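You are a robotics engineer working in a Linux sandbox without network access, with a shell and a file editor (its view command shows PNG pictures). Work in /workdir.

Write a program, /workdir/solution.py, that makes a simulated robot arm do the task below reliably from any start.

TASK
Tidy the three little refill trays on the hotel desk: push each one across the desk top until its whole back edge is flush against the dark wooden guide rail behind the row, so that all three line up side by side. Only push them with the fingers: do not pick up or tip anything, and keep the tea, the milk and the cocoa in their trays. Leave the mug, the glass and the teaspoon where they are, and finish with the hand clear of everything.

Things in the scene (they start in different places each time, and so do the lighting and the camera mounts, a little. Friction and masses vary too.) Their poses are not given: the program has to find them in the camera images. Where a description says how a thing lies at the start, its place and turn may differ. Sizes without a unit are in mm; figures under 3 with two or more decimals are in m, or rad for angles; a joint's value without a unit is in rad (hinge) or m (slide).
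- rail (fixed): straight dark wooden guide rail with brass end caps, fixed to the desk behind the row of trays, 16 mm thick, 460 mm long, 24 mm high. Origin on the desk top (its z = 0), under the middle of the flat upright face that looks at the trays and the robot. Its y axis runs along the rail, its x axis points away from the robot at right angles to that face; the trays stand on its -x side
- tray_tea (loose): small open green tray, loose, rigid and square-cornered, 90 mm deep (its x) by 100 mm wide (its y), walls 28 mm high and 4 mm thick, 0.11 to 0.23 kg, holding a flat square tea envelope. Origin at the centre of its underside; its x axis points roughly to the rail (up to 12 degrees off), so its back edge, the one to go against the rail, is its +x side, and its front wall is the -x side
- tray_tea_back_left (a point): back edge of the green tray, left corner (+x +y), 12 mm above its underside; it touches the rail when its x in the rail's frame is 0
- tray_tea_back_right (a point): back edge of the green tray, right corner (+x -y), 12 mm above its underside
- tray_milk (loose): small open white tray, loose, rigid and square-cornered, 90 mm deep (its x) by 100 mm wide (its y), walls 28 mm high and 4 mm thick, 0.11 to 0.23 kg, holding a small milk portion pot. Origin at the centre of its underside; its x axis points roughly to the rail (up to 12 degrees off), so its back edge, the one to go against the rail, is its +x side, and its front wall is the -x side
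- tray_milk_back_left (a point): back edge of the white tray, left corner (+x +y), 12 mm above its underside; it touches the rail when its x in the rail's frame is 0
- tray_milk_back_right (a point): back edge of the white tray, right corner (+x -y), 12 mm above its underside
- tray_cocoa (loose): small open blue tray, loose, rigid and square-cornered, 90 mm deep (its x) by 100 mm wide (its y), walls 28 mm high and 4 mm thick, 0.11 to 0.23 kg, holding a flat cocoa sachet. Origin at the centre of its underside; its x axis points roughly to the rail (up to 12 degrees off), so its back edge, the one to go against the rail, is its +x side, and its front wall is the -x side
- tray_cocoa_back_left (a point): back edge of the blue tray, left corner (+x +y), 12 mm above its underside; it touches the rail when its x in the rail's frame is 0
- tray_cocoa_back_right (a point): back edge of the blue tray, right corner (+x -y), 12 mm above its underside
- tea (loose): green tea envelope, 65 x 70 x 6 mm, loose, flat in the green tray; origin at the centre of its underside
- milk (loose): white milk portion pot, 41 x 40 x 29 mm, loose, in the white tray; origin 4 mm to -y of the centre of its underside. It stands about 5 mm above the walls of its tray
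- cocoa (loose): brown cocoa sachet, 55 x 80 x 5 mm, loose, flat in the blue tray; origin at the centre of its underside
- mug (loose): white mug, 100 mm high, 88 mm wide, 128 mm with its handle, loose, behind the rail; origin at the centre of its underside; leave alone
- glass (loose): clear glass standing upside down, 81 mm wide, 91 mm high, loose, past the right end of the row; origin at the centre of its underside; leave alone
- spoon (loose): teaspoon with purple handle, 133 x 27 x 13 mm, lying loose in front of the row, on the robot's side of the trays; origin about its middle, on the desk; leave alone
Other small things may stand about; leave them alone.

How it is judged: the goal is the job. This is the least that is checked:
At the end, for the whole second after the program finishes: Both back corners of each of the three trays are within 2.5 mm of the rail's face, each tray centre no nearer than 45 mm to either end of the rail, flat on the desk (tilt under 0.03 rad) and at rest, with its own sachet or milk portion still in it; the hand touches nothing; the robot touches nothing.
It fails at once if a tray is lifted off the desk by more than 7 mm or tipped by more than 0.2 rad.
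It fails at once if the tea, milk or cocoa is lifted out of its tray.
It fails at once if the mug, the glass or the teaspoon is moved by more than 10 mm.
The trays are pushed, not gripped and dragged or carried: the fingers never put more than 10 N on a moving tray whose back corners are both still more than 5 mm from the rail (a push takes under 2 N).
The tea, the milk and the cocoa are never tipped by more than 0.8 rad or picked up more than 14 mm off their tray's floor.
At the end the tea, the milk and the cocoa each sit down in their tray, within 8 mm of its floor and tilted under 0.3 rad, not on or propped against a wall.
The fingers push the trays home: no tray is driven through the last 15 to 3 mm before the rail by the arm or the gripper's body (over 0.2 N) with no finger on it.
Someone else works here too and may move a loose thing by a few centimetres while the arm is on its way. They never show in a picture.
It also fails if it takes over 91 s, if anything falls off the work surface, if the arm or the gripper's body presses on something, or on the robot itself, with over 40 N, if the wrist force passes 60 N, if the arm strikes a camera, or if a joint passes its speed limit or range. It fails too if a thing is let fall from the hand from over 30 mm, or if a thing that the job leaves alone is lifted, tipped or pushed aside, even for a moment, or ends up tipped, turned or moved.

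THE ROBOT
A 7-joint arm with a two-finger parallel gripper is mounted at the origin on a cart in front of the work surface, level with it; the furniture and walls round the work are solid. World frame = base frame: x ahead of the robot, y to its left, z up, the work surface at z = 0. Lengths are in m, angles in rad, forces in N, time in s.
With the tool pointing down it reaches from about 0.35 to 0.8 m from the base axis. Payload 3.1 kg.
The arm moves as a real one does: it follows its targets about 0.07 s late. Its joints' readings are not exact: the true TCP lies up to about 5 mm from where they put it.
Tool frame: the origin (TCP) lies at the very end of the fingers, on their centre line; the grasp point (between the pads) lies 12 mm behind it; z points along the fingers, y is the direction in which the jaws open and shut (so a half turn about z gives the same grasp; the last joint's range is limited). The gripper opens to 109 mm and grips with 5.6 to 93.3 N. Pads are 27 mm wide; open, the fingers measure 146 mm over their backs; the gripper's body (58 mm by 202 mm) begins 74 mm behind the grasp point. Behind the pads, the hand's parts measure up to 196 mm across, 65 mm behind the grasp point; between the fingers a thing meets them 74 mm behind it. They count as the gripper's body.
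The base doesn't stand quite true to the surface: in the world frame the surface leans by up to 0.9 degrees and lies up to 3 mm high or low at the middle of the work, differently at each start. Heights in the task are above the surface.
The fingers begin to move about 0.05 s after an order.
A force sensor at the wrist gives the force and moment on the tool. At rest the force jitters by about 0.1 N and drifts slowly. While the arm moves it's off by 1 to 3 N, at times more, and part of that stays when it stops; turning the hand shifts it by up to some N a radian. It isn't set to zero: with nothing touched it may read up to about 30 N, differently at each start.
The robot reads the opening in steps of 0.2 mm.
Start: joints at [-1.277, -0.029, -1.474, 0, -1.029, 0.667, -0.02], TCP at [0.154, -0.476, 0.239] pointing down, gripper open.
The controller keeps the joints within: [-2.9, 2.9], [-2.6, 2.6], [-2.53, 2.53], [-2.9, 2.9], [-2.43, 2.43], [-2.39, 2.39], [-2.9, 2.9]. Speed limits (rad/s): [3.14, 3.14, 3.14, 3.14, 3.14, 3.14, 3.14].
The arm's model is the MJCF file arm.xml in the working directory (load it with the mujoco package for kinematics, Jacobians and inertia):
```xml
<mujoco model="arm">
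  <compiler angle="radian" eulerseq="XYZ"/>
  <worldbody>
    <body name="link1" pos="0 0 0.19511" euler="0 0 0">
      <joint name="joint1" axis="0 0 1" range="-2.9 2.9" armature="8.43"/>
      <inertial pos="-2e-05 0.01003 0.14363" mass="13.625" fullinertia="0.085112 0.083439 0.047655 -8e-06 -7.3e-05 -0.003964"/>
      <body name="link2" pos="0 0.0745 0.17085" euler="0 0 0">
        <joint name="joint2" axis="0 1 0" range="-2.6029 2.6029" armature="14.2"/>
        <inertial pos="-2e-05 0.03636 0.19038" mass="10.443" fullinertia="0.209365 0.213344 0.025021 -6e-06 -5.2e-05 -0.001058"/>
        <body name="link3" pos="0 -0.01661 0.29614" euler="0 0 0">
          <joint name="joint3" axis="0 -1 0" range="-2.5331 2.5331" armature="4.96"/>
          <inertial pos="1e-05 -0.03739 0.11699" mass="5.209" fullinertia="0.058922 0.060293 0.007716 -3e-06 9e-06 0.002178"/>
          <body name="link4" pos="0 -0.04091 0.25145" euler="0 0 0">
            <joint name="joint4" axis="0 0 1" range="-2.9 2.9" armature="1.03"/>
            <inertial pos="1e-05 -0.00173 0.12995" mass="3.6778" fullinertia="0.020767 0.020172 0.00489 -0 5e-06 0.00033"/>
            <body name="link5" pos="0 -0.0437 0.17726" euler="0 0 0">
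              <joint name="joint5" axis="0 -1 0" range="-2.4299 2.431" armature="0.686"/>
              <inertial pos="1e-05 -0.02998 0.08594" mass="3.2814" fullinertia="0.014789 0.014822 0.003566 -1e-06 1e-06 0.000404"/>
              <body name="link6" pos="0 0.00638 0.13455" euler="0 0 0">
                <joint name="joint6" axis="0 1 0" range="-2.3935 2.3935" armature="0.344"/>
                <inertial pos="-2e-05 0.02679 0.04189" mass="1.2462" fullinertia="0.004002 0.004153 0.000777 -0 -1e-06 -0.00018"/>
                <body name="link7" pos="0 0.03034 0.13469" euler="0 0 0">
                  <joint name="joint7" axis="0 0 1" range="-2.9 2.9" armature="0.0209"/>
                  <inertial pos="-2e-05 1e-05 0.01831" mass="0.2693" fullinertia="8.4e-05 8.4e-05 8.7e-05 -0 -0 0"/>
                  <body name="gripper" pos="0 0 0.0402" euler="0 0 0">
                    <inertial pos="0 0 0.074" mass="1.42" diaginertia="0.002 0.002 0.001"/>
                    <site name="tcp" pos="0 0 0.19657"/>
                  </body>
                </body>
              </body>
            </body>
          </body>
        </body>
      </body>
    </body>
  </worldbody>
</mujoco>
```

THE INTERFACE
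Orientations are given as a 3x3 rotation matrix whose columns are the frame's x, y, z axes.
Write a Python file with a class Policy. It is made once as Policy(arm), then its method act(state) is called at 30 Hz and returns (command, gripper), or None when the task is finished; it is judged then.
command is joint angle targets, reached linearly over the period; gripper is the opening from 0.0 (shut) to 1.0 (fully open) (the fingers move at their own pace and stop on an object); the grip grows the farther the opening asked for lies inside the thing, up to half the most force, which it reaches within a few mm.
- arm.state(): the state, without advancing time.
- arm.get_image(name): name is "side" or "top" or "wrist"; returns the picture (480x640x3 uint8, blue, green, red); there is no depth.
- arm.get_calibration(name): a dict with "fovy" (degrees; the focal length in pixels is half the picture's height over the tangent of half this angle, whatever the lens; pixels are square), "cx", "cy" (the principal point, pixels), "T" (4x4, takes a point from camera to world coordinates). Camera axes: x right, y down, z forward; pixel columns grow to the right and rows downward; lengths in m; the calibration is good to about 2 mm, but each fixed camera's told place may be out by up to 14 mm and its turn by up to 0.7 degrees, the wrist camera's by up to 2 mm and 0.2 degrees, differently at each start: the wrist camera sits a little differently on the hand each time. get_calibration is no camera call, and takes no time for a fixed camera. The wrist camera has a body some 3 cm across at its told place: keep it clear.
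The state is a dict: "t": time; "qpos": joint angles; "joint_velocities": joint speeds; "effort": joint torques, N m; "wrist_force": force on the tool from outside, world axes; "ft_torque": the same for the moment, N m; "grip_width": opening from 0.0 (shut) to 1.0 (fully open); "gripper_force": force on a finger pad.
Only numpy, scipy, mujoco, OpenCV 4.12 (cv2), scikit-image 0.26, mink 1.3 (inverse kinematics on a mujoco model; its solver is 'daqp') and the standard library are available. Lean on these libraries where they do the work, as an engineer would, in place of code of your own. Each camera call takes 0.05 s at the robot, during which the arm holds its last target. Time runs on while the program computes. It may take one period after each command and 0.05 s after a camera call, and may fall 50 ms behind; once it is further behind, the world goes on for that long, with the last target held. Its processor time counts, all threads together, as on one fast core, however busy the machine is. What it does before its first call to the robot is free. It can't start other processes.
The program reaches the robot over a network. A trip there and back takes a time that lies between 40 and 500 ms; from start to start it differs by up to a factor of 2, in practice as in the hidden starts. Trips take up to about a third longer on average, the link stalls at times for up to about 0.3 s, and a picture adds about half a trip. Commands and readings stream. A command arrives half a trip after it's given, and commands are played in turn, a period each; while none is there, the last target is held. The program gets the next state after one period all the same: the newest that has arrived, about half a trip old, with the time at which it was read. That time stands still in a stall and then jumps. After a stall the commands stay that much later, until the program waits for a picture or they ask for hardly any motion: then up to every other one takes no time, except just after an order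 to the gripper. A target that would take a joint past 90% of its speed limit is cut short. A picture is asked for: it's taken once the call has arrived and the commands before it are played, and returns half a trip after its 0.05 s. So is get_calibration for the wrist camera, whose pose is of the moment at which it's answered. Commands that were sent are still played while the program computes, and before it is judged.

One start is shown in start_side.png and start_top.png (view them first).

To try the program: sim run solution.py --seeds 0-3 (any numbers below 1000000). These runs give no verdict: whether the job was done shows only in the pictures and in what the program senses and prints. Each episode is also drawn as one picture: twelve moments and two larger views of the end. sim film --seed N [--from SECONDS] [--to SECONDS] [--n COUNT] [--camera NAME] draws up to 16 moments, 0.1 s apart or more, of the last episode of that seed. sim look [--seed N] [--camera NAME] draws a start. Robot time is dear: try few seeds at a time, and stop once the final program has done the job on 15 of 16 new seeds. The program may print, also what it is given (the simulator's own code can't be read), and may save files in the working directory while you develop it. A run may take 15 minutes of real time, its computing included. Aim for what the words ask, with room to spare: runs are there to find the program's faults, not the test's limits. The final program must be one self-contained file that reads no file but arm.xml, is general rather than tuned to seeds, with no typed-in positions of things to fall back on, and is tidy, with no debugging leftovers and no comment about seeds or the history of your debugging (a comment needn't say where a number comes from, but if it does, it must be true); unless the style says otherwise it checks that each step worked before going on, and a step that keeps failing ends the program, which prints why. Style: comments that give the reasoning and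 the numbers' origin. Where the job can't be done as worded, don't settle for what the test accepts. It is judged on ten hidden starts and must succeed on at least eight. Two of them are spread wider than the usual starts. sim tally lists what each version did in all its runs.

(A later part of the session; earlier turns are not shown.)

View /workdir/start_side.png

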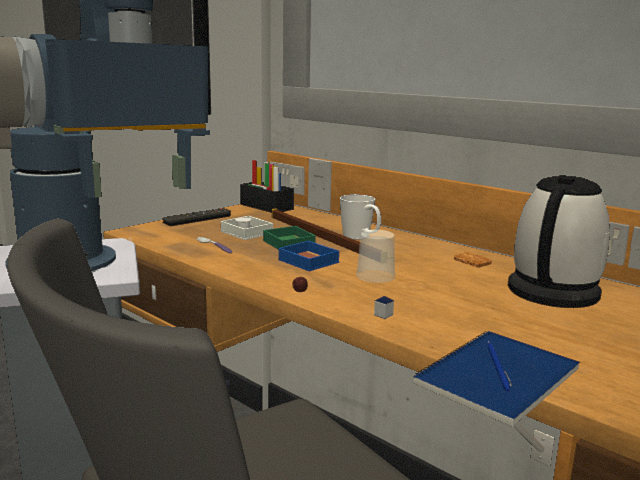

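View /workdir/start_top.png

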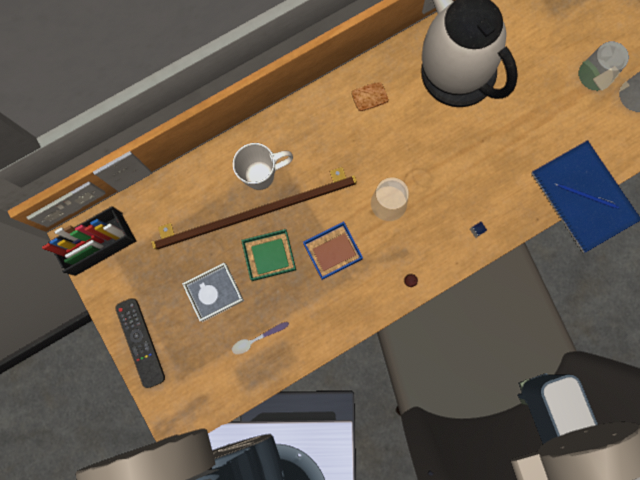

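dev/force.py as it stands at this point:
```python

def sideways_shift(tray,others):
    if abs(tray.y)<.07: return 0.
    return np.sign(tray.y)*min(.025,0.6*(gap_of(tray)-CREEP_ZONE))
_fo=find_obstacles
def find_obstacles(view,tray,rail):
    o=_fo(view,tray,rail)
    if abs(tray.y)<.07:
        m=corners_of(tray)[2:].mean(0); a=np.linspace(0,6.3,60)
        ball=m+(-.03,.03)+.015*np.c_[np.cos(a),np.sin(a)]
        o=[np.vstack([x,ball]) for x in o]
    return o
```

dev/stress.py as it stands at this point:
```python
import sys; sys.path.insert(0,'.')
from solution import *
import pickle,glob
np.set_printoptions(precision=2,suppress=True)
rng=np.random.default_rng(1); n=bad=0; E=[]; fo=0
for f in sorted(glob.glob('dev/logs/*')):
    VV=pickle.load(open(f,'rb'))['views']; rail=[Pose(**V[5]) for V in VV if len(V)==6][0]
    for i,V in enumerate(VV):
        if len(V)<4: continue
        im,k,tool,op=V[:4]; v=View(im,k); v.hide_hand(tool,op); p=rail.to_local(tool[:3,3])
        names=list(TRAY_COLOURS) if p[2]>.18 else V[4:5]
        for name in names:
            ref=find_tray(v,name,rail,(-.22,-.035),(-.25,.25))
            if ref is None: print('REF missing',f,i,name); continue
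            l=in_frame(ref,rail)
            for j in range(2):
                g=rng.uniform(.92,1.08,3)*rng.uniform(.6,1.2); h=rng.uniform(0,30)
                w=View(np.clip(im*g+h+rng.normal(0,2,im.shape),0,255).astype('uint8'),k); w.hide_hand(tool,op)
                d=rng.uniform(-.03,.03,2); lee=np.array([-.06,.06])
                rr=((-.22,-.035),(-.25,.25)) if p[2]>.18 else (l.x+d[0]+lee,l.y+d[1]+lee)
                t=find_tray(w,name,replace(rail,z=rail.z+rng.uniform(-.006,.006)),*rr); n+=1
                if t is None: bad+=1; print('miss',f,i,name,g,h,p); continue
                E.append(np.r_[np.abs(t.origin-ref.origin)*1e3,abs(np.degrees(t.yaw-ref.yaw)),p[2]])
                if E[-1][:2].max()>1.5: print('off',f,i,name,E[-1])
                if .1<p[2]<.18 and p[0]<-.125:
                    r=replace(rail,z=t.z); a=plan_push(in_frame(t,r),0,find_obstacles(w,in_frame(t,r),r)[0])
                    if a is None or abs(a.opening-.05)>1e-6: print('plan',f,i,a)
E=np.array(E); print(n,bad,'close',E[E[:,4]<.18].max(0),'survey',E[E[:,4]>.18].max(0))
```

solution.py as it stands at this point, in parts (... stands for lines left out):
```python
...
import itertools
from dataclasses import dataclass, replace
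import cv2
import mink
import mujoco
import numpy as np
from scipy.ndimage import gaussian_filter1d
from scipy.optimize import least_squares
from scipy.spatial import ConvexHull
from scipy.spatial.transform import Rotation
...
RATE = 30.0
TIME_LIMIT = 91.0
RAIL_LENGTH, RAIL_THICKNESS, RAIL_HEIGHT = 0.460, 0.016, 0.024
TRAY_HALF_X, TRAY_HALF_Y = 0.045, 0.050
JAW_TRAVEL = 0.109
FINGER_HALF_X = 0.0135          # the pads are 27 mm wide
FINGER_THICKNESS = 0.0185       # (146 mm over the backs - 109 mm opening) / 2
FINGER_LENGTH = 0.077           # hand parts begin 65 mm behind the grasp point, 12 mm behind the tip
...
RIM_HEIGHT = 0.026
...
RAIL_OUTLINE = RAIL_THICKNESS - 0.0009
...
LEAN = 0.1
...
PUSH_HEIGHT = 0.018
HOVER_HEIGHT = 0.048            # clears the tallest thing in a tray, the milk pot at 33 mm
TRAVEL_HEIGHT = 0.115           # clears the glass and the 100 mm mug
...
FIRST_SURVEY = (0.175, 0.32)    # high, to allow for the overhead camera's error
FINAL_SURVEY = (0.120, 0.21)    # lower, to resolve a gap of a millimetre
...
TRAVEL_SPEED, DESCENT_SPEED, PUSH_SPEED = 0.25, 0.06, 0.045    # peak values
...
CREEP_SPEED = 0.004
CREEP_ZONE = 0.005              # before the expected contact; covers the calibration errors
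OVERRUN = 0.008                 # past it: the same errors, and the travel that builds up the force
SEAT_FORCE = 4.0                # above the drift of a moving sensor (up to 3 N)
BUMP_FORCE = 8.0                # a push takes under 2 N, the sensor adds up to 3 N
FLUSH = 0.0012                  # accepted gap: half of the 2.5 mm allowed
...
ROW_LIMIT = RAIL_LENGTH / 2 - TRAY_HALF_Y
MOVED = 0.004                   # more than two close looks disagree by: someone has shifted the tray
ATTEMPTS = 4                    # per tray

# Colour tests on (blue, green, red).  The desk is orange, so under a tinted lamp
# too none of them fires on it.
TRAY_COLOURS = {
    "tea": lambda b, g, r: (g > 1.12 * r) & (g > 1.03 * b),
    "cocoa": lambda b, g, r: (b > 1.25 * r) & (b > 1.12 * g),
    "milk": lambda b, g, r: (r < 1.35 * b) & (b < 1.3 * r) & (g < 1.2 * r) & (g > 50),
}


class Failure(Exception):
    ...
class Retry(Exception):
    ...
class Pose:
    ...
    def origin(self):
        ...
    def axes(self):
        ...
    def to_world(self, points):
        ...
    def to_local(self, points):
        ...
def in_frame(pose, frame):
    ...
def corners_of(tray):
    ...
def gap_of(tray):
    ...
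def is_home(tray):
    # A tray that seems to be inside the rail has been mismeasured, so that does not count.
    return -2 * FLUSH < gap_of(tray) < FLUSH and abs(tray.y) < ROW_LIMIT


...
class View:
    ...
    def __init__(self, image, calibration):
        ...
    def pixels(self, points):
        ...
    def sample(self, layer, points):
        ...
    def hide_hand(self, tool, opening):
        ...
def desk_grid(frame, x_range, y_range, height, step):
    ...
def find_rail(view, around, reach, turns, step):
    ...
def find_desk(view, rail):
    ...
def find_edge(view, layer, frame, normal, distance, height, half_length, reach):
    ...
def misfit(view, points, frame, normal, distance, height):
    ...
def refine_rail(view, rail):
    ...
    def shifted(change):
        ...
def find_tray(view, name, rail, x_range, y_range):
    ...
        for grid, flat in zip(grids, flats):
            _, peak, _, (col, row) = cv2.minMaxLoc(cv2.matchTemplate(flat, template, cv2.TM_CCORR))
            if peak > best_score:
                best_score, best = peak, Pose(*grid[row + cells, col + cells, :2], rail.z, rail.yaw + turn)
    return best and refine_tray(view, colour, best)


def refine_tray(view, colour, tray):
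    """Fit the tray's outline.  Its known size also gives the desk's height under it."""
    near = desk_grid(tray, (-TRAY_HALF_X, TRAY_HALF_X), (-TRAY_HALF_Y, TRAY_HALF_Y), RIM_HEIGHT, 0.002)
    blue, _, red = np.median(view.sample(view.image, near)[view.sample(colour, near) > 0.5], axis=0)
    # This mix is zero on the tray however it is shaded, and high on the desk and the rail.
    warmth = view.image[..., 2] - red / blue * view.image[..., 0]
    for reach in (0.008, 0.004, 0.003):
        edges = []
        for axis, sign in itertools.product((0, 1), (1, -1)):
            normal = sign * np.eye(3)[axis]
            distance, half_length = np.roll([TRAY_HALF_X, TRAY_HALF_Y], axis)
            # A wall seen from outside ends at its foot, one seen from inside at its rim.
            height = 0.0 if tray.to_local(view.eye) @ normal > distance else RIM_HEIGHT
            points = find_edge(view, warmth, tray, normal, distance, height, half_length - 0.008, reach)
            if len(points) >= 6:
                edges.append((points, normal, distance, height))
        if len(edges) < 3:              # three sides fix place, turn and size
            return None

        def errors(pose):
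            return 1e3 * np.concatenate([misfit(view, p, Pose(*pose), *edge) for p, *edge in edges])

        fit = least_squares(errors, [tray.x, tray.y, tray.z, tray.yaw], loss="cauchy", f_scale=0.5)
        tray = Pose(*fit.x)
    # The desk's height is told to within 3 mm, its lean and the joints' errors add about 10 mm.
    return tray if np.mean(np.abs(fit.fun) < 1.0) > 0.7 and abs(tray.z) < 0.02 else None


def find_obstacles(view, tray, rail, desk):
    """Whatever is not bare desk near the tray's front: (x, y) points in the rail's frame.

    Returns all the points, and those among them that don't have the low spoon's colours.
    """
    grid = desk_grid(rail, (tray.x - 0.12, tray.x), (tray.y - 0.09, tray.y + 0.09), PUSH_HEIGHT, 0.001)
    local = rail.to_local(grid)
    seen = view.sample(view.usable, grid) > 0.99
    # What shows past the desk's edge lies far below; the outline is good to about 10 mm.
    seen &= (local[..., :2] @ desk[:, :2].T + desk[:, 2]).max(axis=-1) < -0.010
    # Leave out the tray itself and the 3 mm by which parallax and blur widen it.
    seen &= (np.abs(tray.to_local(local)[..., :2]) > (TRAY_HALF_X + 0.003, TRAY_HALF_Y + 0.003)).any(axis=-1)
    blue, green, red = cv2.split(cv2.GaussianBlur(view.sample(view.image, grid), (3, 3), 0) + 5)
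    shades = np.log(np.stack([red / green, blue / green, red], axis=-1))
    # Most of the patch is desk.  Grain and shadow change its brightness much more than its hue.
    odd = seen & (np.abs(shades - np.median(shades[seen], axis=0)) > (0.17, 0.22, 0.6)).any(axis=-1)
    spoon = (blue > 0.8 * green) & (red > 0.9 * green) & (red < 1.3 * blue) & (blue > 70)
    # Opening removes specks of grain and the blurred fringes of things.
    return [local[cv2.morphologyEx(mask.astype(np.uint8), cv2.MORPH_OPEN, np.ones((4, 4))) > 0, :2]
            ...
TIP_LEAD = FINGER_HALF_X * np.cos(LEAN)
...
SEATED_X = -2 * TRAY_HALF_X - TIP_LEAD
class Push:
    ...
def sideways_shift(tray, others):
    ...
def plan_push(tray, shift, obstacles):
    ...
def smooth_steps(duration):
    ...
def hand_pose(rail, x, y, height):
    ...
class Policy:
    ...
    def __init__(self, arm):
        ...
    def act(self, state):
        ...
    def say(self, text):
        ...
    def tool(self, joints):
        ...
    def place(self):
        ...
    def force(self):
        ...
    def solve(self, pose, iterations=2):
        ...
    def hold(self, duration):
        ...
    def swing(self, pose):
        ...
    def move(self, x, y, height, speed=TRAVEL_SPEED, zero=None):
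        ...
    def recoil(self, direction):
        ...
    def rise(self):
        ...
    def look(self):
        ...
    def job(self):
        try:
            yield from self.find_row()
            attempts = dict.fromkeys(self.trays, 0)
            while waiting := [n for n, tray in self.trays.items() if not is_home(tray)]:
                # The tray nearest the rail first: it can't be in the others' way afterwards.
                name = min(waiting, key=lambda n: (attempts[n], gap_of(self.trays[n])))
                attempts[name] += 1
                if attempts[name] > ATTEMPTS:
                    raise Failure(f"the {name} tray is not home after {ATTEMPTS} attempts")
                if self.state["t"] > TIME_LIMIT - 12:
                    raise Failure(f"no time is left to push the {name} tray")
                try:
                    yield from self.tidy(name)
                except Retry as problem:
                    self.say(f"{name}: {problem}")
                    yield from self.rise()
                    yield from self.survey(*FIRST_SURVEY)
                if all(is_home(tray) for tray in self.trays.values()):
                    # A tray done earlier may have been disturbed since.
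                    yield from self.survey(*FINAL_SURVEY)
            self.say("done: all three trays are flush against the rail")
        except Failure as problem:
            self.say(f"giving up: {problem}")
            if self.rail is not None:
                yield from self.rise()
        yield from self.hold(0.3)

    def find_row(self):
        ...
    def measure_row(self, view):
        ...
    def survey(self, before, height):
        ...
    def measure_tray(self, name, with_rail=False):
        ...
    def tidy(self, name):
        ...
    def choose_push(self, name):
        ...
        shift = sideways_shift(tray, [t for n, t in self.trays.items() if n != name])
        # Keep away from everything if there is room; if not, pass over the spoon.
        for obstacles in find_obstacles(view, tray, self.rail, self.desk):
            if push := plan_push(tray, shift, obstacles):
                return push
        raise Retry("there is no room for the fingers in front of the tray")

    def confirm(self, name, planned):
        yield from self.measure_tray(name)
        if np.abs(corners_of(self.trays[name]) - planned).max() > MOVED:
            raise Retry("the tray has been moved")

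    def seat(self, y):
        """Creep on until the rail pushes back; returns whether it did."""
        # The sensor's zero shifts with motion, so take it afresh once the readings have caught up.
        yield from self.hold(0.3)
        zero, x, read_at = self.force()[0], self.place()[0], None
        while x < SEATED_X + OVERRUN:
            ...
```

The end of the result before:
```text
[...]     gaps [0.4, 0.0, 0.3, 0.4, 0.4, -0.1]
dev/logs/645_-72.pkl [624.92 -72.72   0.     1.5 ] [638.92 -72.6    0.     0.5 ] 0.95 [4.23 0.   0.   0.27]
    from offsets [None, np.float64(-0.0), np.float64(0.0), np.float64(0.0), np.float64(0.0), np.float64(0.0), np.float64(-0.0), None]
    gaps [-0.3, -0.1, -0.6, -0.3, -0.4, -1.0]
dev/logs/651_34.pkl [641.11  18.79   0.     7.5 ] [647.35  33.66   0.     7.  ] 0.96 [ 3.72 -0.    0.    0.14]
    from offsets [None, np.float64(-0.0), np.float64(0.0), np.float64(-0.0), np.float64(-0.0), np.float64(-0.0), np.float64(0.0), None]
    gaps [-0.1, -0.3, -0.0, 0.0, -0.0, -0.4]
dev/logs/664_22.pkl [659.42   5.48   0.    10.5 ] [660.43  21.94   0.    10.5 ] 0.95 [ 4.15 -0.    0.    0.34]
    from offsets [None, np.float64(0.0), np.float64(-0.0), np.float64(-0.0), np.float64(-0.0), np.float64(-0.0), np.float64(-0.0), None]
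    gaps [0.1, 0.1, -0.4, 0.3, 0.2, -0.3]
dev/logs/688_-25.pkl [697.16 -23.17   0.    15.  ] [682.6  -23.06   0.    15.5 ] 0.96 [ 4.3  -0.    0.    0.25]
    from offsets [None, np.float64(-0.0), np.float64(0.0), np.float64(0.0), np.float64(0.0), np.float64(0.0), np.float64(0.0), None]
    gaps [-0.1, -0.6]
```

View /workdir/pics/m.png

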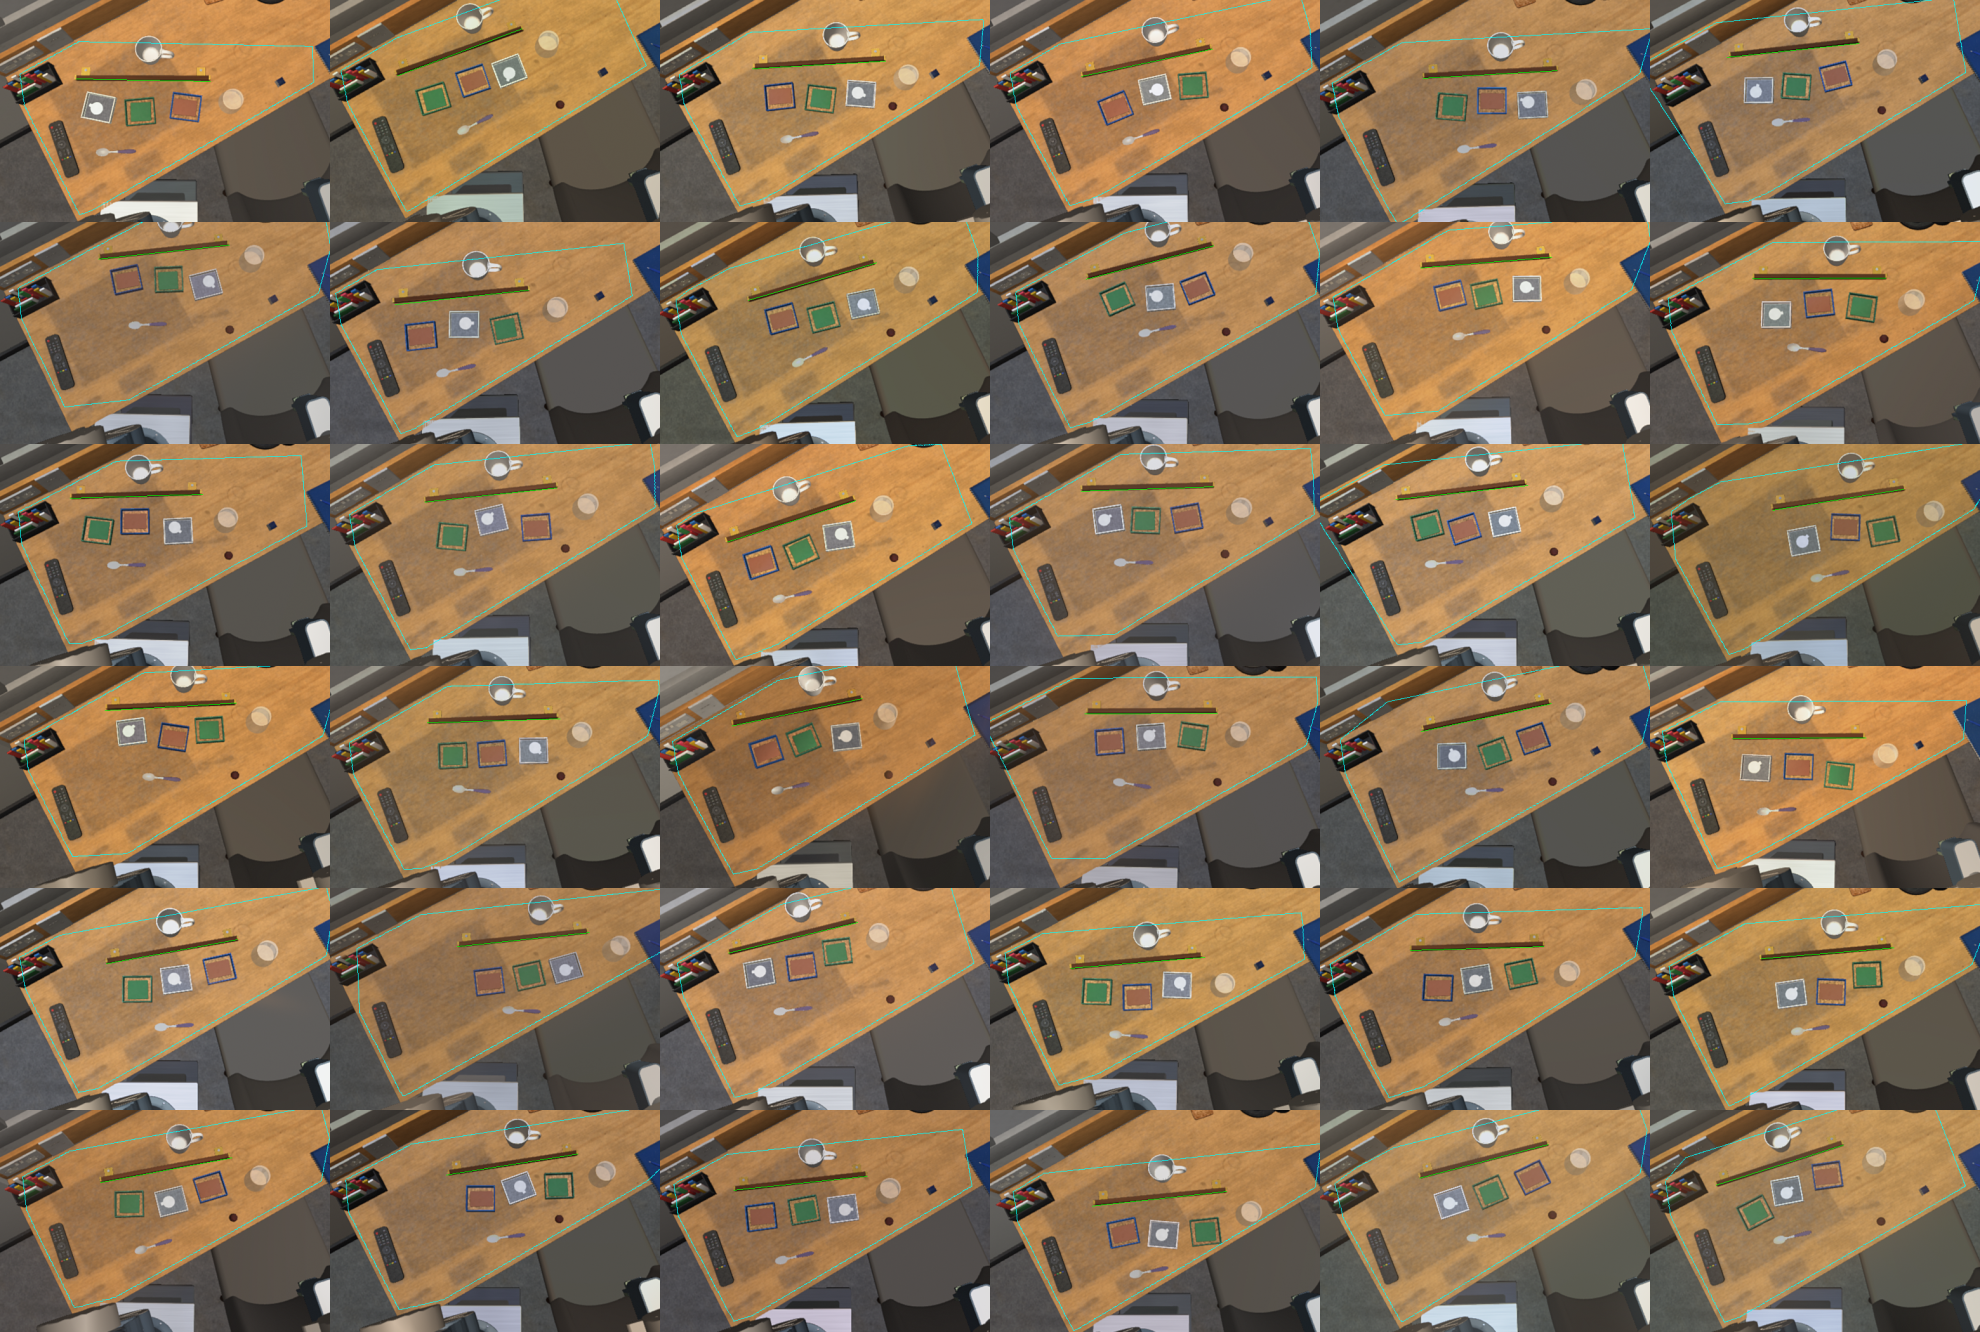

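```bash
cd /workdir; cat > dev/c.py <<'E'
import sys; sys.path.insert(0,'.')
from solution import *
import pickle
V=pickle.load(open('dev/logs/526_-62.pkl','rb'))['views']; rr=Pose(.5418,-.0607,0,np.radians(5.06))
for i in (1,5,9,13,14):
    X=V[i]; w=View(*X[:2]); w.hide_hand(*X[2:4]); print(i,'cam in cmd tool frame',(np.linalg.inv(X[2])@X[1]['T'])[:3,3].round(4))
    for n in (X[4:5] or TRAY_COLOURS):
        t=find_tray(w,n,rr,(-.22,-.035),(-.25,.25)); q=refine_rail(w,replace(rr,z=t.z)); print('  ',n,round(t.x,4),round(t.z,4),round(q.x,4),round(gap_of(in_frame(t,q))*1e3,1))
E
python dev/c.py; sed -i 's/def find_obstacles(view,tray,rail)/def find_obstacles(view,tray,rail,desk)/; s/_fo(view,tray,rail)/_fo(view,tray,rail,desk)/' dev/force.py; python dev/mk.py;  sim run dev/traced.py --seeds 33 | grep -v "   see"; sim run dev/traced.py --seeds 40-42 | grep -v "   see"
```

```text
1 cam in cmd tool frame [-0.0652  0.0199 -0.1763]
   tea 0.4268 -0.004 0.5431 85.4
   cocoa 0.4254 -0.0026 0.5426 66.2
   milk 0.4183 0.0029 0.5408 87.8
5 cam in cmd tool frame [-0.0653  0.0202 -0.1767]
   cocoa 0.4804 -0.0023 0.5401 3.4
9 cam in cmd tool frame [-0.0652  0.0204 -0.1766]
   tea 0.5025 -0.0023 0.5426 8.2
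13 cam in cmd tool frame [-0.0652  0.0202 -0.1767]
   milk 0.492 -0.0002 0.5415 4.3
14 cam in cmd tool frame [-0.0653  0.0202 -0.1768]
   tea 0.5019 -0.0039 0.542 8.4
   cocoa 0.4818 -0.0016 0.5414 3.4
   milk 0.4948 0.0008 0.5408 0.7
seed 33: ran (47.42 s, 0.54 s of it while the program computed)
  peaks (forces smoothed over 0.04 s; joint_speed as a share of its limit): {'wrist_N': 11.2, 'joint_speed': 0.41}
  printed:
      2.8 s  gaps to the rail: tea 85.6 mm, cocoa 66.2 mm, milk 87.8 mm
          row True [ 0.5422 -0.0606  0.0884] {'tea': [-129.6, -144.8, -4.6, 1.1], 'cocoa': [-105.5, 137.3, -3.1, 6.2], 'milk': [-123.1, -0.8, 2.8, -10.3]}
          plan [-107.   135.8   -1.9    6.3] shift 0.0 obs 608 [  50.  -178.   130.9 -165.2  130.9]
     16.0 s  cocoa: pushed until the rail was felt, gap -0.1 mm
          plan [-126.8 -144.6   -1.2    1. ] shift 0.0 obs 0 [  50.  -193.9 -145.4 -185.2 -145.4]
     30.6 s  tea: pushed until the rail was felt, gap -0.1 mm
          plan [-127.1   -1.3   -0.1  -10.3] shift 0.0 obs 410 [  50.  -200.7    6.8 -184.8    6.8]
     43.6 s  milk: pushed until the rail was felt, gap -0.5 mm
     45.4 s  gaps to the rail: tea 0.1 mm, cocoa 0.2 mm, milk -0.5 mm
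          row True [ 0.5418 -0.0607  0.0886] {'tea': [-44.9, -145.3, -3.0, 0.2], 'cocoa': [-45.0, 131.5, -2.4, -0.1], 'milk': [-44.5, 7.2, 0.5, -0.0]}
     45.4 s  done: all three trays are flush against the rail
    log 541_-60 final y {'tea': -145, 'cocoa': 132, 'milk': 7}
seed 33 drawn, picture: /workdir/pics/film_11_33.png
1 run
seed 40: ran (47.53 s, 0.58 s of it while the program computed)
  peaks (forces smoothed over 0.04 s; joint_speed as a share of its limit): {'wrist_N': 10.67, 'joint_speed': 0.41}
  printed:
      2.9 s  gaps to the rail: tea 62.9 mm, cocoa 61.7 mm, milk 62.2 mm
          row True [ 0.6102 -0.0911  0.0257] {'tea': [-104.5, 4.2, -2.5, -3.8], 'cocoa': [-103.0, -147.9, -3.0, -4.1], 'milk': [-98.7, 146.4, 2.3, -9.1]}
          plan [-103.6 -147.2   -1.2   -4.2] shift 0.0 obs 0 [  50.  -173.1 -143.9 -161.9 -143.9]
     16.5 s  cocoa: pushed until the rail was felt, gap -0.2 mm
          plan [-101.   147.    -0.9   -9. ] shift 0.0 obs 311 [  50.  -173.8  154.  -158.9  154. ]
     30.6 s  milk: pushed until the rail was felt, gap -0.5 mm
          plan [-104.9    4.2   -2.5   -3.7] shift 0.0 obs 0 [  50.  -174.     7.1 -163.2    7.1]
     43.8 s  tea: pushed until the rail was felt, gap -0.2 mm
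     45.6 s  gaps to the rail: tea -0.0 mm, cocoa -0.2 mm, milk -0.6 mm
          row True [ 0.6093 -0.0911  0.025 ] {'tea': [-44.9, 7.3, -3.4, 0.1], 'cocoa': [-44.7, -144.4, -2.5, 0.1], 'milk': [-44.4, 154.0, 0.4, 0.0]}
     45.6 s  done: all three trays are flush against the rail
    log 609_-91 final y {'tea': 7, 'cocoa': -144, 'milk': 154}
seed 41: ran (46.93 s, 0.55 s of it while the program computed)
  peaks (forces smoothed over 0.04 s; joint_speed as a share of its limit): {'wrist_N': 11.19, 'joint_speed': 0.41}
  printed:
      3.1 s  gaps to the rail: tea 75.4 mm, cocoa 83.3 mm, milk 54.0 mm
          row True [ 0.6369 -0.015   0.2956] {'tea': [-118.5, -139.3, -0.7, 2.1], 'cocoa': [-118.2, 5.2, -1.4, 10.7], 'milk': [-91.6, 140.4, 0.9, 8.0]}
          plan [-92.9 141.   -0.2   8.1] shift 0.0 obs 740 [  50.  -165.1  134.6 -150.9  134.6]
     15.8 s  milk: pushed until the rail was felt, gap -0.4 mm
          plan [-116.7 -138.4    2.     2.2] shift 0.0 obs 139 [  50.  -184.8 -140.1 -175.1 -140.1]
     30.2 s  tea: pushed until the rail was felt, gap -0.0 mm
          plan [-118.     5.4    0.5   10.8] shift 0.0 obs 343 [  50.  -192.    -3.  -175.7   -3. ]
     43.3 s  cocoa: pushed until the rail was felt, gap -0.1 mm
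     45.0 s  gaps to the rail: tea -0.2 mm, cocoa -0.1 mm, milk -0.6 mm
          row True [ 0.6364 -0.0152  0.2945] {'tea': [-44.7, -139.9, 1.9, -0.1], 'cocoa': [-44.8, -3.4, 0.2, -0.1], 'milk': [-44.3, 134.0, 1.5, -0.1]}
     45.0 s  done: all three trays are flush against the rail
    log 636_-15 final y {'tea': -140, 'cocoa': -3, 'milk': 134}
seed 42: ran (52.15 s, 0.54 s of it while the program computed)
  peaks (forces smoothed over 0.04 s; joint_speed as a share of its limit): {'wrist_N': 11.91, 'joint_speed': 0.41}
  printed:
      3.0 s  gaps to the rail: tea 91.7 mm, cocoa 63.6 mm, milk 92.1 mm
          row True [ 0.6726 -0.0733  0.2446] {'tea': [-130.5, 146.5, 3.0, 6.8], 'cocoa': [-103.0, -136.7, 0.1, -6.1], 'milk': [-127.8, -2.3, 5.0, 9.9]}
          plan [-102.8 -135.7   -0.3   -6.2] shift 0.0 obs 488 [  50.  -173.7 -130.9 -161.  -130.9]
     17.4 s  cocoa: pushed until the rail was felt, gap 0.1 mm
          plan [-130.9  146.8    2.3    6.7] shift 0.0 obs 157 [  50.  -202.2  141.5 -189.1  141.5]
     33.3 s  tea: pushed until the rail was felt, gap 0.0 mm
          plan [-128.7   -1.2    2.     9.8] shift 0.0 obs 685 [  50.  -202.    -8.9 -186.4   -8.9]
     48.1 s  milk: pushed until the rail was felt, gap -0.4 mm
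     50.1 s  gaps to the rail: tea 0.0 mm, cocoa 0.0 mm, milk -0.3 mm
          row True [ 0.6722 -0.0734  0.2455] {'tea': [-45.0, 141.2, 3.8, 0.0], 'cocoa': [-45.0, -131.2, 0.6, 0.1], 'milk': [-44.6, -9.9, 3.7, -0.1]}
     50.1 s  done: all three trays are flush against the rail
    log 672_-73 final y {'tea': 141, 'cocoa': -131, 'milk': -10}
seed 40 drawn, picture: /workdir/pics/film_14_40.png
seed 41 drawn, picture: /workdir/pics/film_14_41.png
seed 42 drawn, picture: /workdir/pics/film_14_42.png
3 run
```

```bash
cd /workdir; cat > dev/c.py <<'E'
import sys; sys.path.insert(0,'.')
from solution import *
import pickle,solution
np.set_printoptions(precision=1,suppress=True,linewidth=200)
V=pickle.load(open('dev/logs/526_-62.pkl','rb'))['views']; rr=Pose(.5418,-.0607,0,np.radians(5.06))
ls=solution.least_squares
def L2(f,x0,**k):
    r=ls(f,x0,**k); print(np.array(x0)*1e3,r.x*1e3,len(r.fun),np.mean(abs(r.fun)<1),r.fun[::3]); return r
solution.least_squares=L2
X=V[14]; w=View(*X[:2]); w.hide_hand(*X[2:4]); t=find_tray(w,'milk',rr,(-.22,-.035),(-.25,.25))
g=desk_grid(replace(t,x=.4922),(-.056,.06),(-.03,.03),.026,.001); p=w.sample(w.image,g).mean(1); print(p[:,2]-p[:,0]); print(p[:,1])
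E
python dev/c.py
```

```text
[493.5 -59.    0.   88.3] [494.8 -57.9   0.6  87.1] 106 0.7358490566037735 [ 0.3  0.   0.2  0.   0.   0.   0.2 -0.  -0.  -0.   3.1  3.1  3.3  3.3  3.   3.2  3.2  3.2  3.4 -0.2 -0.  -0.2 -0.  -0.2 -0.   0.1 -0.1  0.1 -0.3 -0.1 -0.1  0.1 -0.1 -0.1  0.1  0. ]
[494.8 -57.9   0.6  87.1] [494.8 -57.9   0.6  86.4] 106 0.7358490566037735 [ 0.2  0.2  0.2  0.2  0.2  0.2 -0.  -0.  -0.2  0.2  2.8  2.8  2.8  3.   3.   3.   3.   3.   3.  -0.2 -0.2 -0.2 -0.2  0.   0.  -0.  -0.  -0.  -0.2 -0.2 -0.2 -0.  -0.  -0.2 -0.1 -0.1]
[494.8 -57.9   0.6  86.4] [494.8 -57.9   0.8  86.6] 106 0.7358490566037735 [ 0.2  0.2  0.2  0.2  0.2  0.2  0.   0.  -0.2  0.2  2.1  2.1  2.1  2.1  2.3  2.3  2.2  2.4  2.4 -0.2 -0.  -0.2 -0.2 -0.  -0.  -0.  -0.  -0.  -0.2 -0.2 -0.2 -0.  -0.2 -0.2 -0.  -0. ]
[74.7 74.  73.3 72.6 72.1 72.  72.  71.3 70.6 67.5 50.8 20.6  5.1  3.5  5.2  5.1 -3.6 -7.9 -8.7 -8.5 -8.7 -8.8 -8.7 -8.5 -8.5 -8.8 -8.4 -8.6 -8.6 -8.6 -8.6 -8.5 -8.2 -7.6 -6.5 -5.9 -5.3 -5.  -4.6
 -4.3 -4.2 -3.8 -3.7 -3.4 -3.3 -3.3 -3.1 -3.1 -3.  -3.  -2.9 -2.8 -2.7 -2.7 -2.6 -2.8 -2.9 -3.  -2.9 -3.1 -3.  -3.1 -3.1 -3.3 -3.4 -3.3 -3.2 -3.4 -3.5 -3.4 -3.8 -4.  -4.5 -5.4 -6.6 -7.7 -8.2 -8.5
 -8.7 -8.7 -8.6 -8.5 -8.4 -8.3 -8.5 -8.5 -8.5 -8.4 -8.5 -7.2 -0.8  5.4  8.5  9.1  9.3  9.8 12.7  6.6  3.9  7.1 13.1 20.4 27.5 33.8 47.3 56.3 59.3 60.6 60.6 60.6 60.2 59.8 59.6 59.5 59.4 59.8]
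[151.7 151.6 151.8 151.7 151.4 151.  150.9 150.5 150.3 150.4 161.8 208.7 235.7 238.9 231.8 208.5 171.2 153.1 150.5 151.1 151.9 151.1 150.  149.7 150.3 150.8 150.5 150.5 150.7 150.8 150.6 148.9 151.
 159.  168.7 176.2 181.5 185.3 190.5 195.1 198.5 200.2 201.1 202.3 204.  206.6 208.  209.2 210.4 211.5 211.4 211.7 212.3 212.7 213.3 213.3 213.  212.8 212.  211.5 209.5 207.  206.  205.2 204.5 204.8
 206.5 207.9 209.1 208.6 206.  202.3 197.6 188.5 174.3 160.  154.1 152.2 151.3 151.6 151.2 149.5 148.9 148.8 149.2 149.3 148.5 147.8 149.  156.7 187.6 201.6 161.2 128.1 128.  137.5 184.9 231.7 238.
 223.1 145.7  61.7  44.8  51.7  67.5  79.9  84.9  87.3  87.7  86.9  86.2  85.8  86.   86.1  85.8  85.7]
```

```bash
cd /workdir; python - <<'E'
s=open('solution.py').read()
def between(a,b,new):
    global s
    i=s.index(a); j=s.index(b,i); s=s[:i]+new+s[j:]
between("def refine_tray","def find_obstacles",'''def refine_tray(view, colour, tray):
    """Fit the tray's outline.  Its known size also gives the desk's height under it."""
    # The lit rim is the brightest part of the tray's colour within 6 mm of the outline.
    near = desk_grid(tray, (-0.06, 0.06), (-0.06, 0.06), RIM_HEIGHT, 0.001)
    outside = (np.abs(tray.to_local(near)[..., :2]) - (TRAY_HALF_X, TRAY_HALF_Y)).max(axis=-1)
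    wall = view.sample(view.image, near)[(view.sample(colour, near) > 0.5) & (np.abs(outside) < 0.006)]
    if len(wall) == 0:
        return None
    rim = np.median(wall[wall.sum(axis=1) >= np.percentile(wall.sum(axis=1), 70)], axis=0)
    # This mix of red and blue is zero on the tray however it is shaded, and high on the desk.
    warmth = view.image[..., 2] - rim[2] / rim[0] * view.image[..., 0]
    # Behind the back wall there may be the rail's dark face, on which that mix is low too.
    unlike_rim = np.linalg.norm(view.image - rim, axis=-1)
    sides = {"back": (0, 1, unlike_rim), "front": (0, -1, warmth), "left": (1, 1, warmth), "right": (1, -1, warmth)}
    for reach in (0.008, 0.004, 0.003):
        edges = {}
        for side, (axis, sign, layer) in sides.items():
            normal = sign * np.eye(3)[axis]
            distance, half_length = np.roll([TRAY_HALF_X, TRAY_HALF_Y], axis)
            # A wall seen from outside ends at its foot, one seen from inside at its rim.
            height = 0.0 if tray.to_local(view.eye) @ normal > distance else RIM_HEIGHT
            points = find_edge(view, layer, tray, normal, distance, height, half_length - 0.008, reach)
            if len(points) >= 6:
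                edges[side] = (points, normal, distance, height)
        if len(edges) < 3:              # three sides fix place, turn and size
            return None

        def errors(pose):
            return [1e3 * misfit(view, points, Pose(*pose), *edge) for points, *edge in edges.values()]

        fit = least_squares(lambda pose: np.concatenate(errors(pose)), [tray.x, tray.y, tray.z, tray.yaw],
                            loss="cauchy", f_scale=0.5)
        tray = Pose(*fit.x)
    # A neighbour may hide one side wall, but front and back decide the gap and must both fit.
    poor = {side for side, error in zip(edges, errors(fit.x)) if np.median(np.abs(error)) > 1.0}
    if len(edges) - len(poor) < 3 or poor & {"front", "back"}:
        return None
    # The desk's height is told to within 3 mm; its lean and the joints' errors add about 10 mm.
    return tray if abs(tray.z) < 0.02 else None


''')
open('solution.py','w').write(s)
E
cat > dev/c.py <<'E'
import sys; sys.path.insert(0,'.')
from solution import *
import pickle,glob
for fn in sorted(glob.glob('dev/logs/*')):
    V=pickle.load(open(fn,'rb'))['views']; v=View(*V[0][:2]); r0=find_rail(v,Pose(.575,0,0,0),.26,np.radians(np.arange(-45,46,1.5)),.004)
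    w=View(*V[1][:2]); w.hide_hand(*V[1][2:4]); rr=refine_rail(w,find_rail(w,r0,.08,np.radians(np.arange(-3,3.1,.5)),.002)); G={n:[] for n in TRAY_COLOURS}; Z={n:[] for n in TRAY_COLOURS}
    for X in V[1:]:
        w=View(*X[:2]); w.hide_hand(*X[2:4]); p=rr.to_local(X[2][:3,3])
        for n in (X[4:5] or (TRAY_COLOURS if p[2]>.18 else [])):
            t=find_tray(w,n,rr,(-.22,-.035),(-.25,.25))
            if t is None: Z[n].append(None); continue
            Z[n].append(round(float(t.z)*1e3,1))
            if in_frame(t,rr).x>-.06: q=refine_rail(w,replace(rr,z=t.z)); G[n].append(q and round(float(gap_of(in_frame(t,q)))*1e3,1))
    print(fn,G,'\n     z',Z)
E
python dev/c.py; sed -i 's/find_obstacles(w,in_frame(t,r),r)/find_obstacles(w,in_frame(t,r),r,np.array([[1.,0,-1]]))/' dev/stress.py; mv dev/logs/526_-62.pkl dev/; python dev/stress.py
```

```text
dev/logs/0.pkl {'tea': [0.2, 0.3], 'cocoa': [0.2, 0.1], 'milk': [0.1, -0.2]} 
     z {'tea': [2.0, 2.1, 3.5, 3.4, 2.1, 1.3], 'cocoa': [0.0, 1.1, 2.6, 1.9, 1.0, 0.3], 'milk': [6.8, 4.7, 5.3, 4.8, 5.2, 6.7]}
dev/logs/526_-62.pkl {'tea': [8.1, 8.2], 'cocoa': [3.6, 3.7], 'milk': [4.3, 4.2]} 
     z {'tea': [-2.7, -1.0, -0.1, -0.3, -2.1, -3.7], 'cocoa': [-1.3, -1.9, -0.9, -1.3, -2.4, -2.3], 'milk': [2.6, -0.9, 0.8, -0.1, -0.4, -0.3]}
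dev/logs/541_-60.pkl {'tea': [-0.1, 0.1], 'cocoa': [-0.1, -0.1], 'milk': [-0.3, -0.2]} 
     z {'tea': [-3.6, -1.0, 0.0, -0.3, -0.6, -2.9], 'cocoa': [-1.5, -1.9, -0.8, -1.3, -2.8, -1.9], 'milk': [2.4, -0.2, 1.0, -0.1, -0.9, -0.1]}
dev/logs/609_-91.pkl {'tea': [-0.1, -0.0], 'cocoa': [-0.3, -0.1], 'milk': [-0.4, -0.6]} 
     z {'tea': [-1.3, -2.4, -1.2, -1.1, -2.9, -3.4], 'cocoa': [-1.9, -1.1, -0.4, -0.3, -1.4, -2.6], 'milk': [2.3, -1.1, -0.6, -1.7, -1.2, 0.5]}
dev/logs/612_-94.pkl {'tea': [0.1, 0.0], 'cocoa': [0.0, -0.1], 'milk': [-0.1, -0.0]} 
     z {'tea': [0.2, 1.5, 2.5, 2.4, 1.4, 1.6], 'cocoa': [-0.4, -1.0, 1.5, 0.9, -0.3, -0.3], 'milk': [1.0, -1.6, -0.7, -1.3, -1.8, -0.4]}
dev/logs/617_-137.pkl {'tea': [0.2, 0.4], 'cocoa': [0.4, 0.4], 'milk': [0.3, 0.1]} 
     z {'tea': [-3.0, -1.4, -0.4, -0.4, -0.7, -1.9], 'cocoa': [-1.6, -0.2, 0.9, 0.9, 0.4, 0.1], 'milk': [4.4, 1.3, 3.2, 2.5, 2.6, 4.1]}
dev/logs/636_-15.pkl {'tea': [0.1, 0.1], 'cocoa': [0.1, -0.1], 'milk': [-0.2, -0.4]} 
     z {'tea': [0.2, 2.3, 3.4, 3.3, 2.7, 1.3], 'cocoa': [-0.3, 0.6, 1.8, 1.4, 0.4, 0.0], 'milk': [0.8, -0.2, 0.2, -0.1, -0.1, 1.0]}
dev/logs/645_-72.pkl {'tea': [-0.0, -0.0], 'cocoa': [-0.2, -0.3], 'milk': [-0.2, -0.5]} 
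     z {'tea': [-7.2, -5.0, -3.4, -4.0, -4.4, -4.7], 'cocoa': [-6.6, -6.2, -4.5, -4.6, -5.3, -4.7], 'milk': [-3.6, -5.1, -4.9, -5.1, -4.9, -3.6]}
dev/logs/651_34.pkl {'tea': [-0.1, 0.1], 'cocoa': [0.0, -0.0], 'milk': [-0.2, -0.4]} 
     z {'tea': [-0.6, -0.2, -1.0, 1.7, 0.9, -0.0, -0.5], 'cocoa': [1.3, 0.5, 2.3, 1.8, 0.9, 0.7], 'milk': [4.7, 3.1, 3.1, 2.9, 2.4, 4.3]}
dev/logs/664_22.pkl {'tea': [0.4, 0.6], 'cocoa': [0.1, 0.4], 'milk': [0.1, -0.1]} 
     z {'tea': [-1.0, -1.5, 0.1, -0.2, -0.8, -1.0], 'cocoa': [-2.1, -2.7, -1.6, -1.8, -2.4, -1.9], 'milk': [2.7, 1.0, 2.8, 1.8, 2.1, 3.4]}
dev/logs/672_-73.pkl {'tea': [0.1, 0.0], 'cocoa': [0.0, -0.1], 'milk': [-0.3, -0.2]} 
     z {'tea': [3.6, 2.4, 3.9, 3.1, 3.9, 3.8], 'cocoa': [0.7, -0.1, 1.2, 0.8, 0.5, 1.0], 'milk': [5.0, 1.8, 3.3, 2.6, 2.6, 3.3]}
dev/logs/688_-25.pkl {'tea': [-0.1, -0.4, -0.4, -0.6, -0.4], 'cocoa': [], 'milk': [-0.4, -0.7, -0.7, -0.8]} 
     z {'tea': [-2.1, -3.6, -1.6, -2.4, -3.9, -2.7, -2.3, -1.9, -2.5], 'cocoa': [-1.4, -1.6, -1.4, -1.6, -1.4, -1.9, -1.3, -2.0, -1.3], 'milk': [1.5, 1.8, -1.8, -0.8, -1.0, -2.3, 0.3, 0.2, 0.7]}
plan dev/logs/541_-60.pkl 6 None
plan dev/logs/541_-60.pkl 6 None
miss dev/logs/688_-25.pkl 15 tea [0.66 0.64 0.75] 8.633653652336688 [-0.18  0.    0.32]
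miss dev/logs/688_-25.pkl 18 tea [0.65 0.56 0.65] 13.126009244863978 [-0.17 -0.    0.32]
416 2 close [0.37 0.06 0.93 0.08 0.12] survey [0.25 0.45 2.1  0.11 0.33]
```

```bash
cd /workdir; python - <<'E'
s=open('solution.py').read()
def rep(a,b):
    global s
    assert s.count(a)==1,a
    s=s.replace(a,b)
rep("(g > 1.12 * r) & (g > 1.03 * b)","(g > 1.1 * r) & (g > b)")
rep(" < FLUSH and abs(tray.y) < ROW_LIMIT"," < FLUSH")
s=s.replace("is_home","is_flush")
rep('''            self.say("done: all three trays are flush against the rail")
''','''            for name, tray in self.trays.items():
                if abs(tray.y) > ROW_LIMIT:     # once it is flush, a push from the front can't steer it
                    raise Failure(f"the {name} tray is flush but sticks out past the rail's end")
            self.say("done: all three trays are flush against the rail")
''')
rep("is not home after","is not flush after")
rep("TIME_LIMIT - 12:","TIME_LIMIT - 15:       # about what an attempt takes")
rep('''    def confirm(self, name, planned):
        yield from self.measure_tray(name)
''','''    def confirm(self, name, planned):
        """Check that the jaws and the tray's corners are as the plan assumed."""
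        yield from self.measure_tray(name)
        if abs(self.state["grip_width"] * JAW_TRAVEL - self.opening) > 0.003:
            raise Retry("the jaws did not reach their opening")
''')
open('solution.py','w').write(s)
E
cat > dev/ik.py <<'E'
import sys; sys.path.insert(0,'.')
from solution import *
np.set_printoptions(precision=2,suppress=True)
class A:
    def state(s): return dict(t=0,qpos=np.array([-1.277,-0.029,-1.474,0,-1.029,0.667,-0.02]),wrist_force=np.zeros(3))
lim=np.array([2.9,2.6,2.53,2.9,2.43,2.39,2.9])
for x,y,yaw in itertools.product((.47,.5,.8),(-.2,.13),(-.15,.45)):
    P=Policy(A()); P.rail=Pose(x,y,0,yaw); Q=[]
    def run(g):
        for _ in g: Q.append(P.target.copy())
    try:
        run(P.swing(hand_pose(P.rail,-.175,0,.32))); run(P.move(-.205,.03,.38)); run(P.move(-.175,-.03,.40))
        for ty in (.17,-.17,0):
            for p in ((-.255,ty,.115),(-.23,ty,.048),(-.23,ty,.018),(-.1,ty,.018),(-.1,ty,.115)): run(P.move(*p))
        r='ok'
    except Failure as e: r=e
    Q=np.array(Q); print(x,y,yaw,r,'margin',(lim-abs(Q).max(0)).min().round(2),'speed',(abs(np.diff(Q,axis=0)).max()*30).round(2))
E
python dev/ik.py
cat > dev/bump.py <<'E'

_Q=Policy
class Policy(_Q):
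    fired=0
    def force(s):
        f=_Q.force(s); p=s.place()
        if s.fired==0 and .025<p[2]<.035: s.fired=1; return f+[0,0,12]
        if s.fired==1 and p[2]<.021 and p[0]>-.14: s.fired=2; return f+[-12,0,0]
        return f
E
python dev/mk.py dev/bump.py; sim run dev/traced.py --seeds 9 | grep -v "   see"
```

```text
0.47 -0.2 -0.15 ok margin 0.04 speed 1.22
0.47 -0.2 0.45 ok margin 0.03 speed 1.29
0.47 0.13 -0.15 ok margin -0.0 speed 1.29
0.47 0.13 0.45 ok margin 0.03 speed 1.29
0.5 -0.2 -0.15 ok margin 0.1 speed 1.28
0.5 -0.2 0.45 ok margin 0.08 speed 1.28
0.5 0.13 -0.15 ok margin -0.0 speed 1.28
0.5 0.13 0.45 ok margin 0.08 speed 1.29
0.8 -0.2 -0.15 ok margin 0.94 speed 1.28
0.8 -0.2 0.45 the arm cannot reach [ 0.78 -0.4   0.09] margin 0.79 speed 1.27
0.8 0.13 -0.15 ok margin 0.79 speed 1.29
0.8 0.13 0.45 ok margin 0.79 speed 1.3
seed 9: ran (68.64 s, 0.74 s of it while the program computed)
  peaks (forces smoothed over 0.04 s; joint_speed as a share of its limit): {'wrist_N': 11.86, 'joint_speed': 0.41}
  printed:
      3.0 s  gaps to the rail: tea 62.5 mm, cocoa 95.1 mm, milk 96.6 mm
          row True [ 0.6871 -0.0218  0.2749] {'tea': [-98.6, 146.2, -2.1, 9.5], 'cocoa': [-134.1, -135.6, -1.3, 6.6], 'milk': [-132.3, -1.6, 1.5, -10.0]}
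          plan [-101.2  146.3   -3.5    9.6] shift 0.0 obs 0 [  50.  -174.3  138.9 -159.   138.9]
      8.4 s  tea: the hand met something unexpected
     11.9 s  gaps to the rail: tea 62.4 mm, cocoa 95.1 mm, milk 96.5 mm
          row True [ 0.687  -0.0218  0.2753] {'tea': [-98.6, 146.6, -2.2, 9.5], 'cocoa': [-134.1, -135.2, -1.7, 6.6], 'milk': [-132.1, -1.2, 1.4, -10.0]}
          plan [-135.4 -134.9   -1.9    6.5] shift 0.0 obs 219 [  50.  -206.5 -140.  -193.5 -140. ]
     21.0 s  cocoa: the hand met something unexpected
     24.6 s  gaps to the rail: tea 62.6 mm, cocoa 34.1 mm, milk 96.4 mm
          row True [ 0.6871 -0.0218  0.275 ] {'tea': [-98.7, 146.7, -2.0, 9.5], 'cocoa': [-79.1, -140.6, -1.4, 0.1], 'milk': [-132.1, -1.1, 1.9, -10.0]}
          plan [-135.1   -1.    -1.3  -10. ] shift 0.0 obs 874 [  50.  -208.5    6.8 -192.9    6.8]
     39.1 s  milk: pushed until the rail was felt, gap -0.4 mm
          plan [ -77.7 -140.6   -1.9    0. ] shift 0.0 obs 0 [  50.  -144.2 -140.6 -136.2 -140.6]
     50.9 s  cocoa: pushed until the rail was felt, gap -0.2 mm
          plan [-99.7 146.4  -3.    9.7] shift 0.0 obs 0 [  50.  -172.9  138.9 -157.5  138.9]
     64.5 s  tea: pushed until the rail was felt, gap -0.2 mm
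     66.7 s  gaps to the rail: tea -0.1 mm, cocoa -0.4 mm, milk -0.4 mm
          row True [ 0.6862 -0.0221  0.2752] {'tea': [-44.9, 138.5, -3.5, -0.1], 'cocoa': [-44.5, -140.3, -2.2, 0.2], 'milk': [-44.5, 7.0, -1.0, 0.0]}
     66.7 s  done: all three trays are flush against the rail
    log 686_-22 final y {'tea': 139, 'cocoa': -140, 'milk': 7}
seed 9 drawn, picture: /workdir/pics/film_15_9.png
1 run
```

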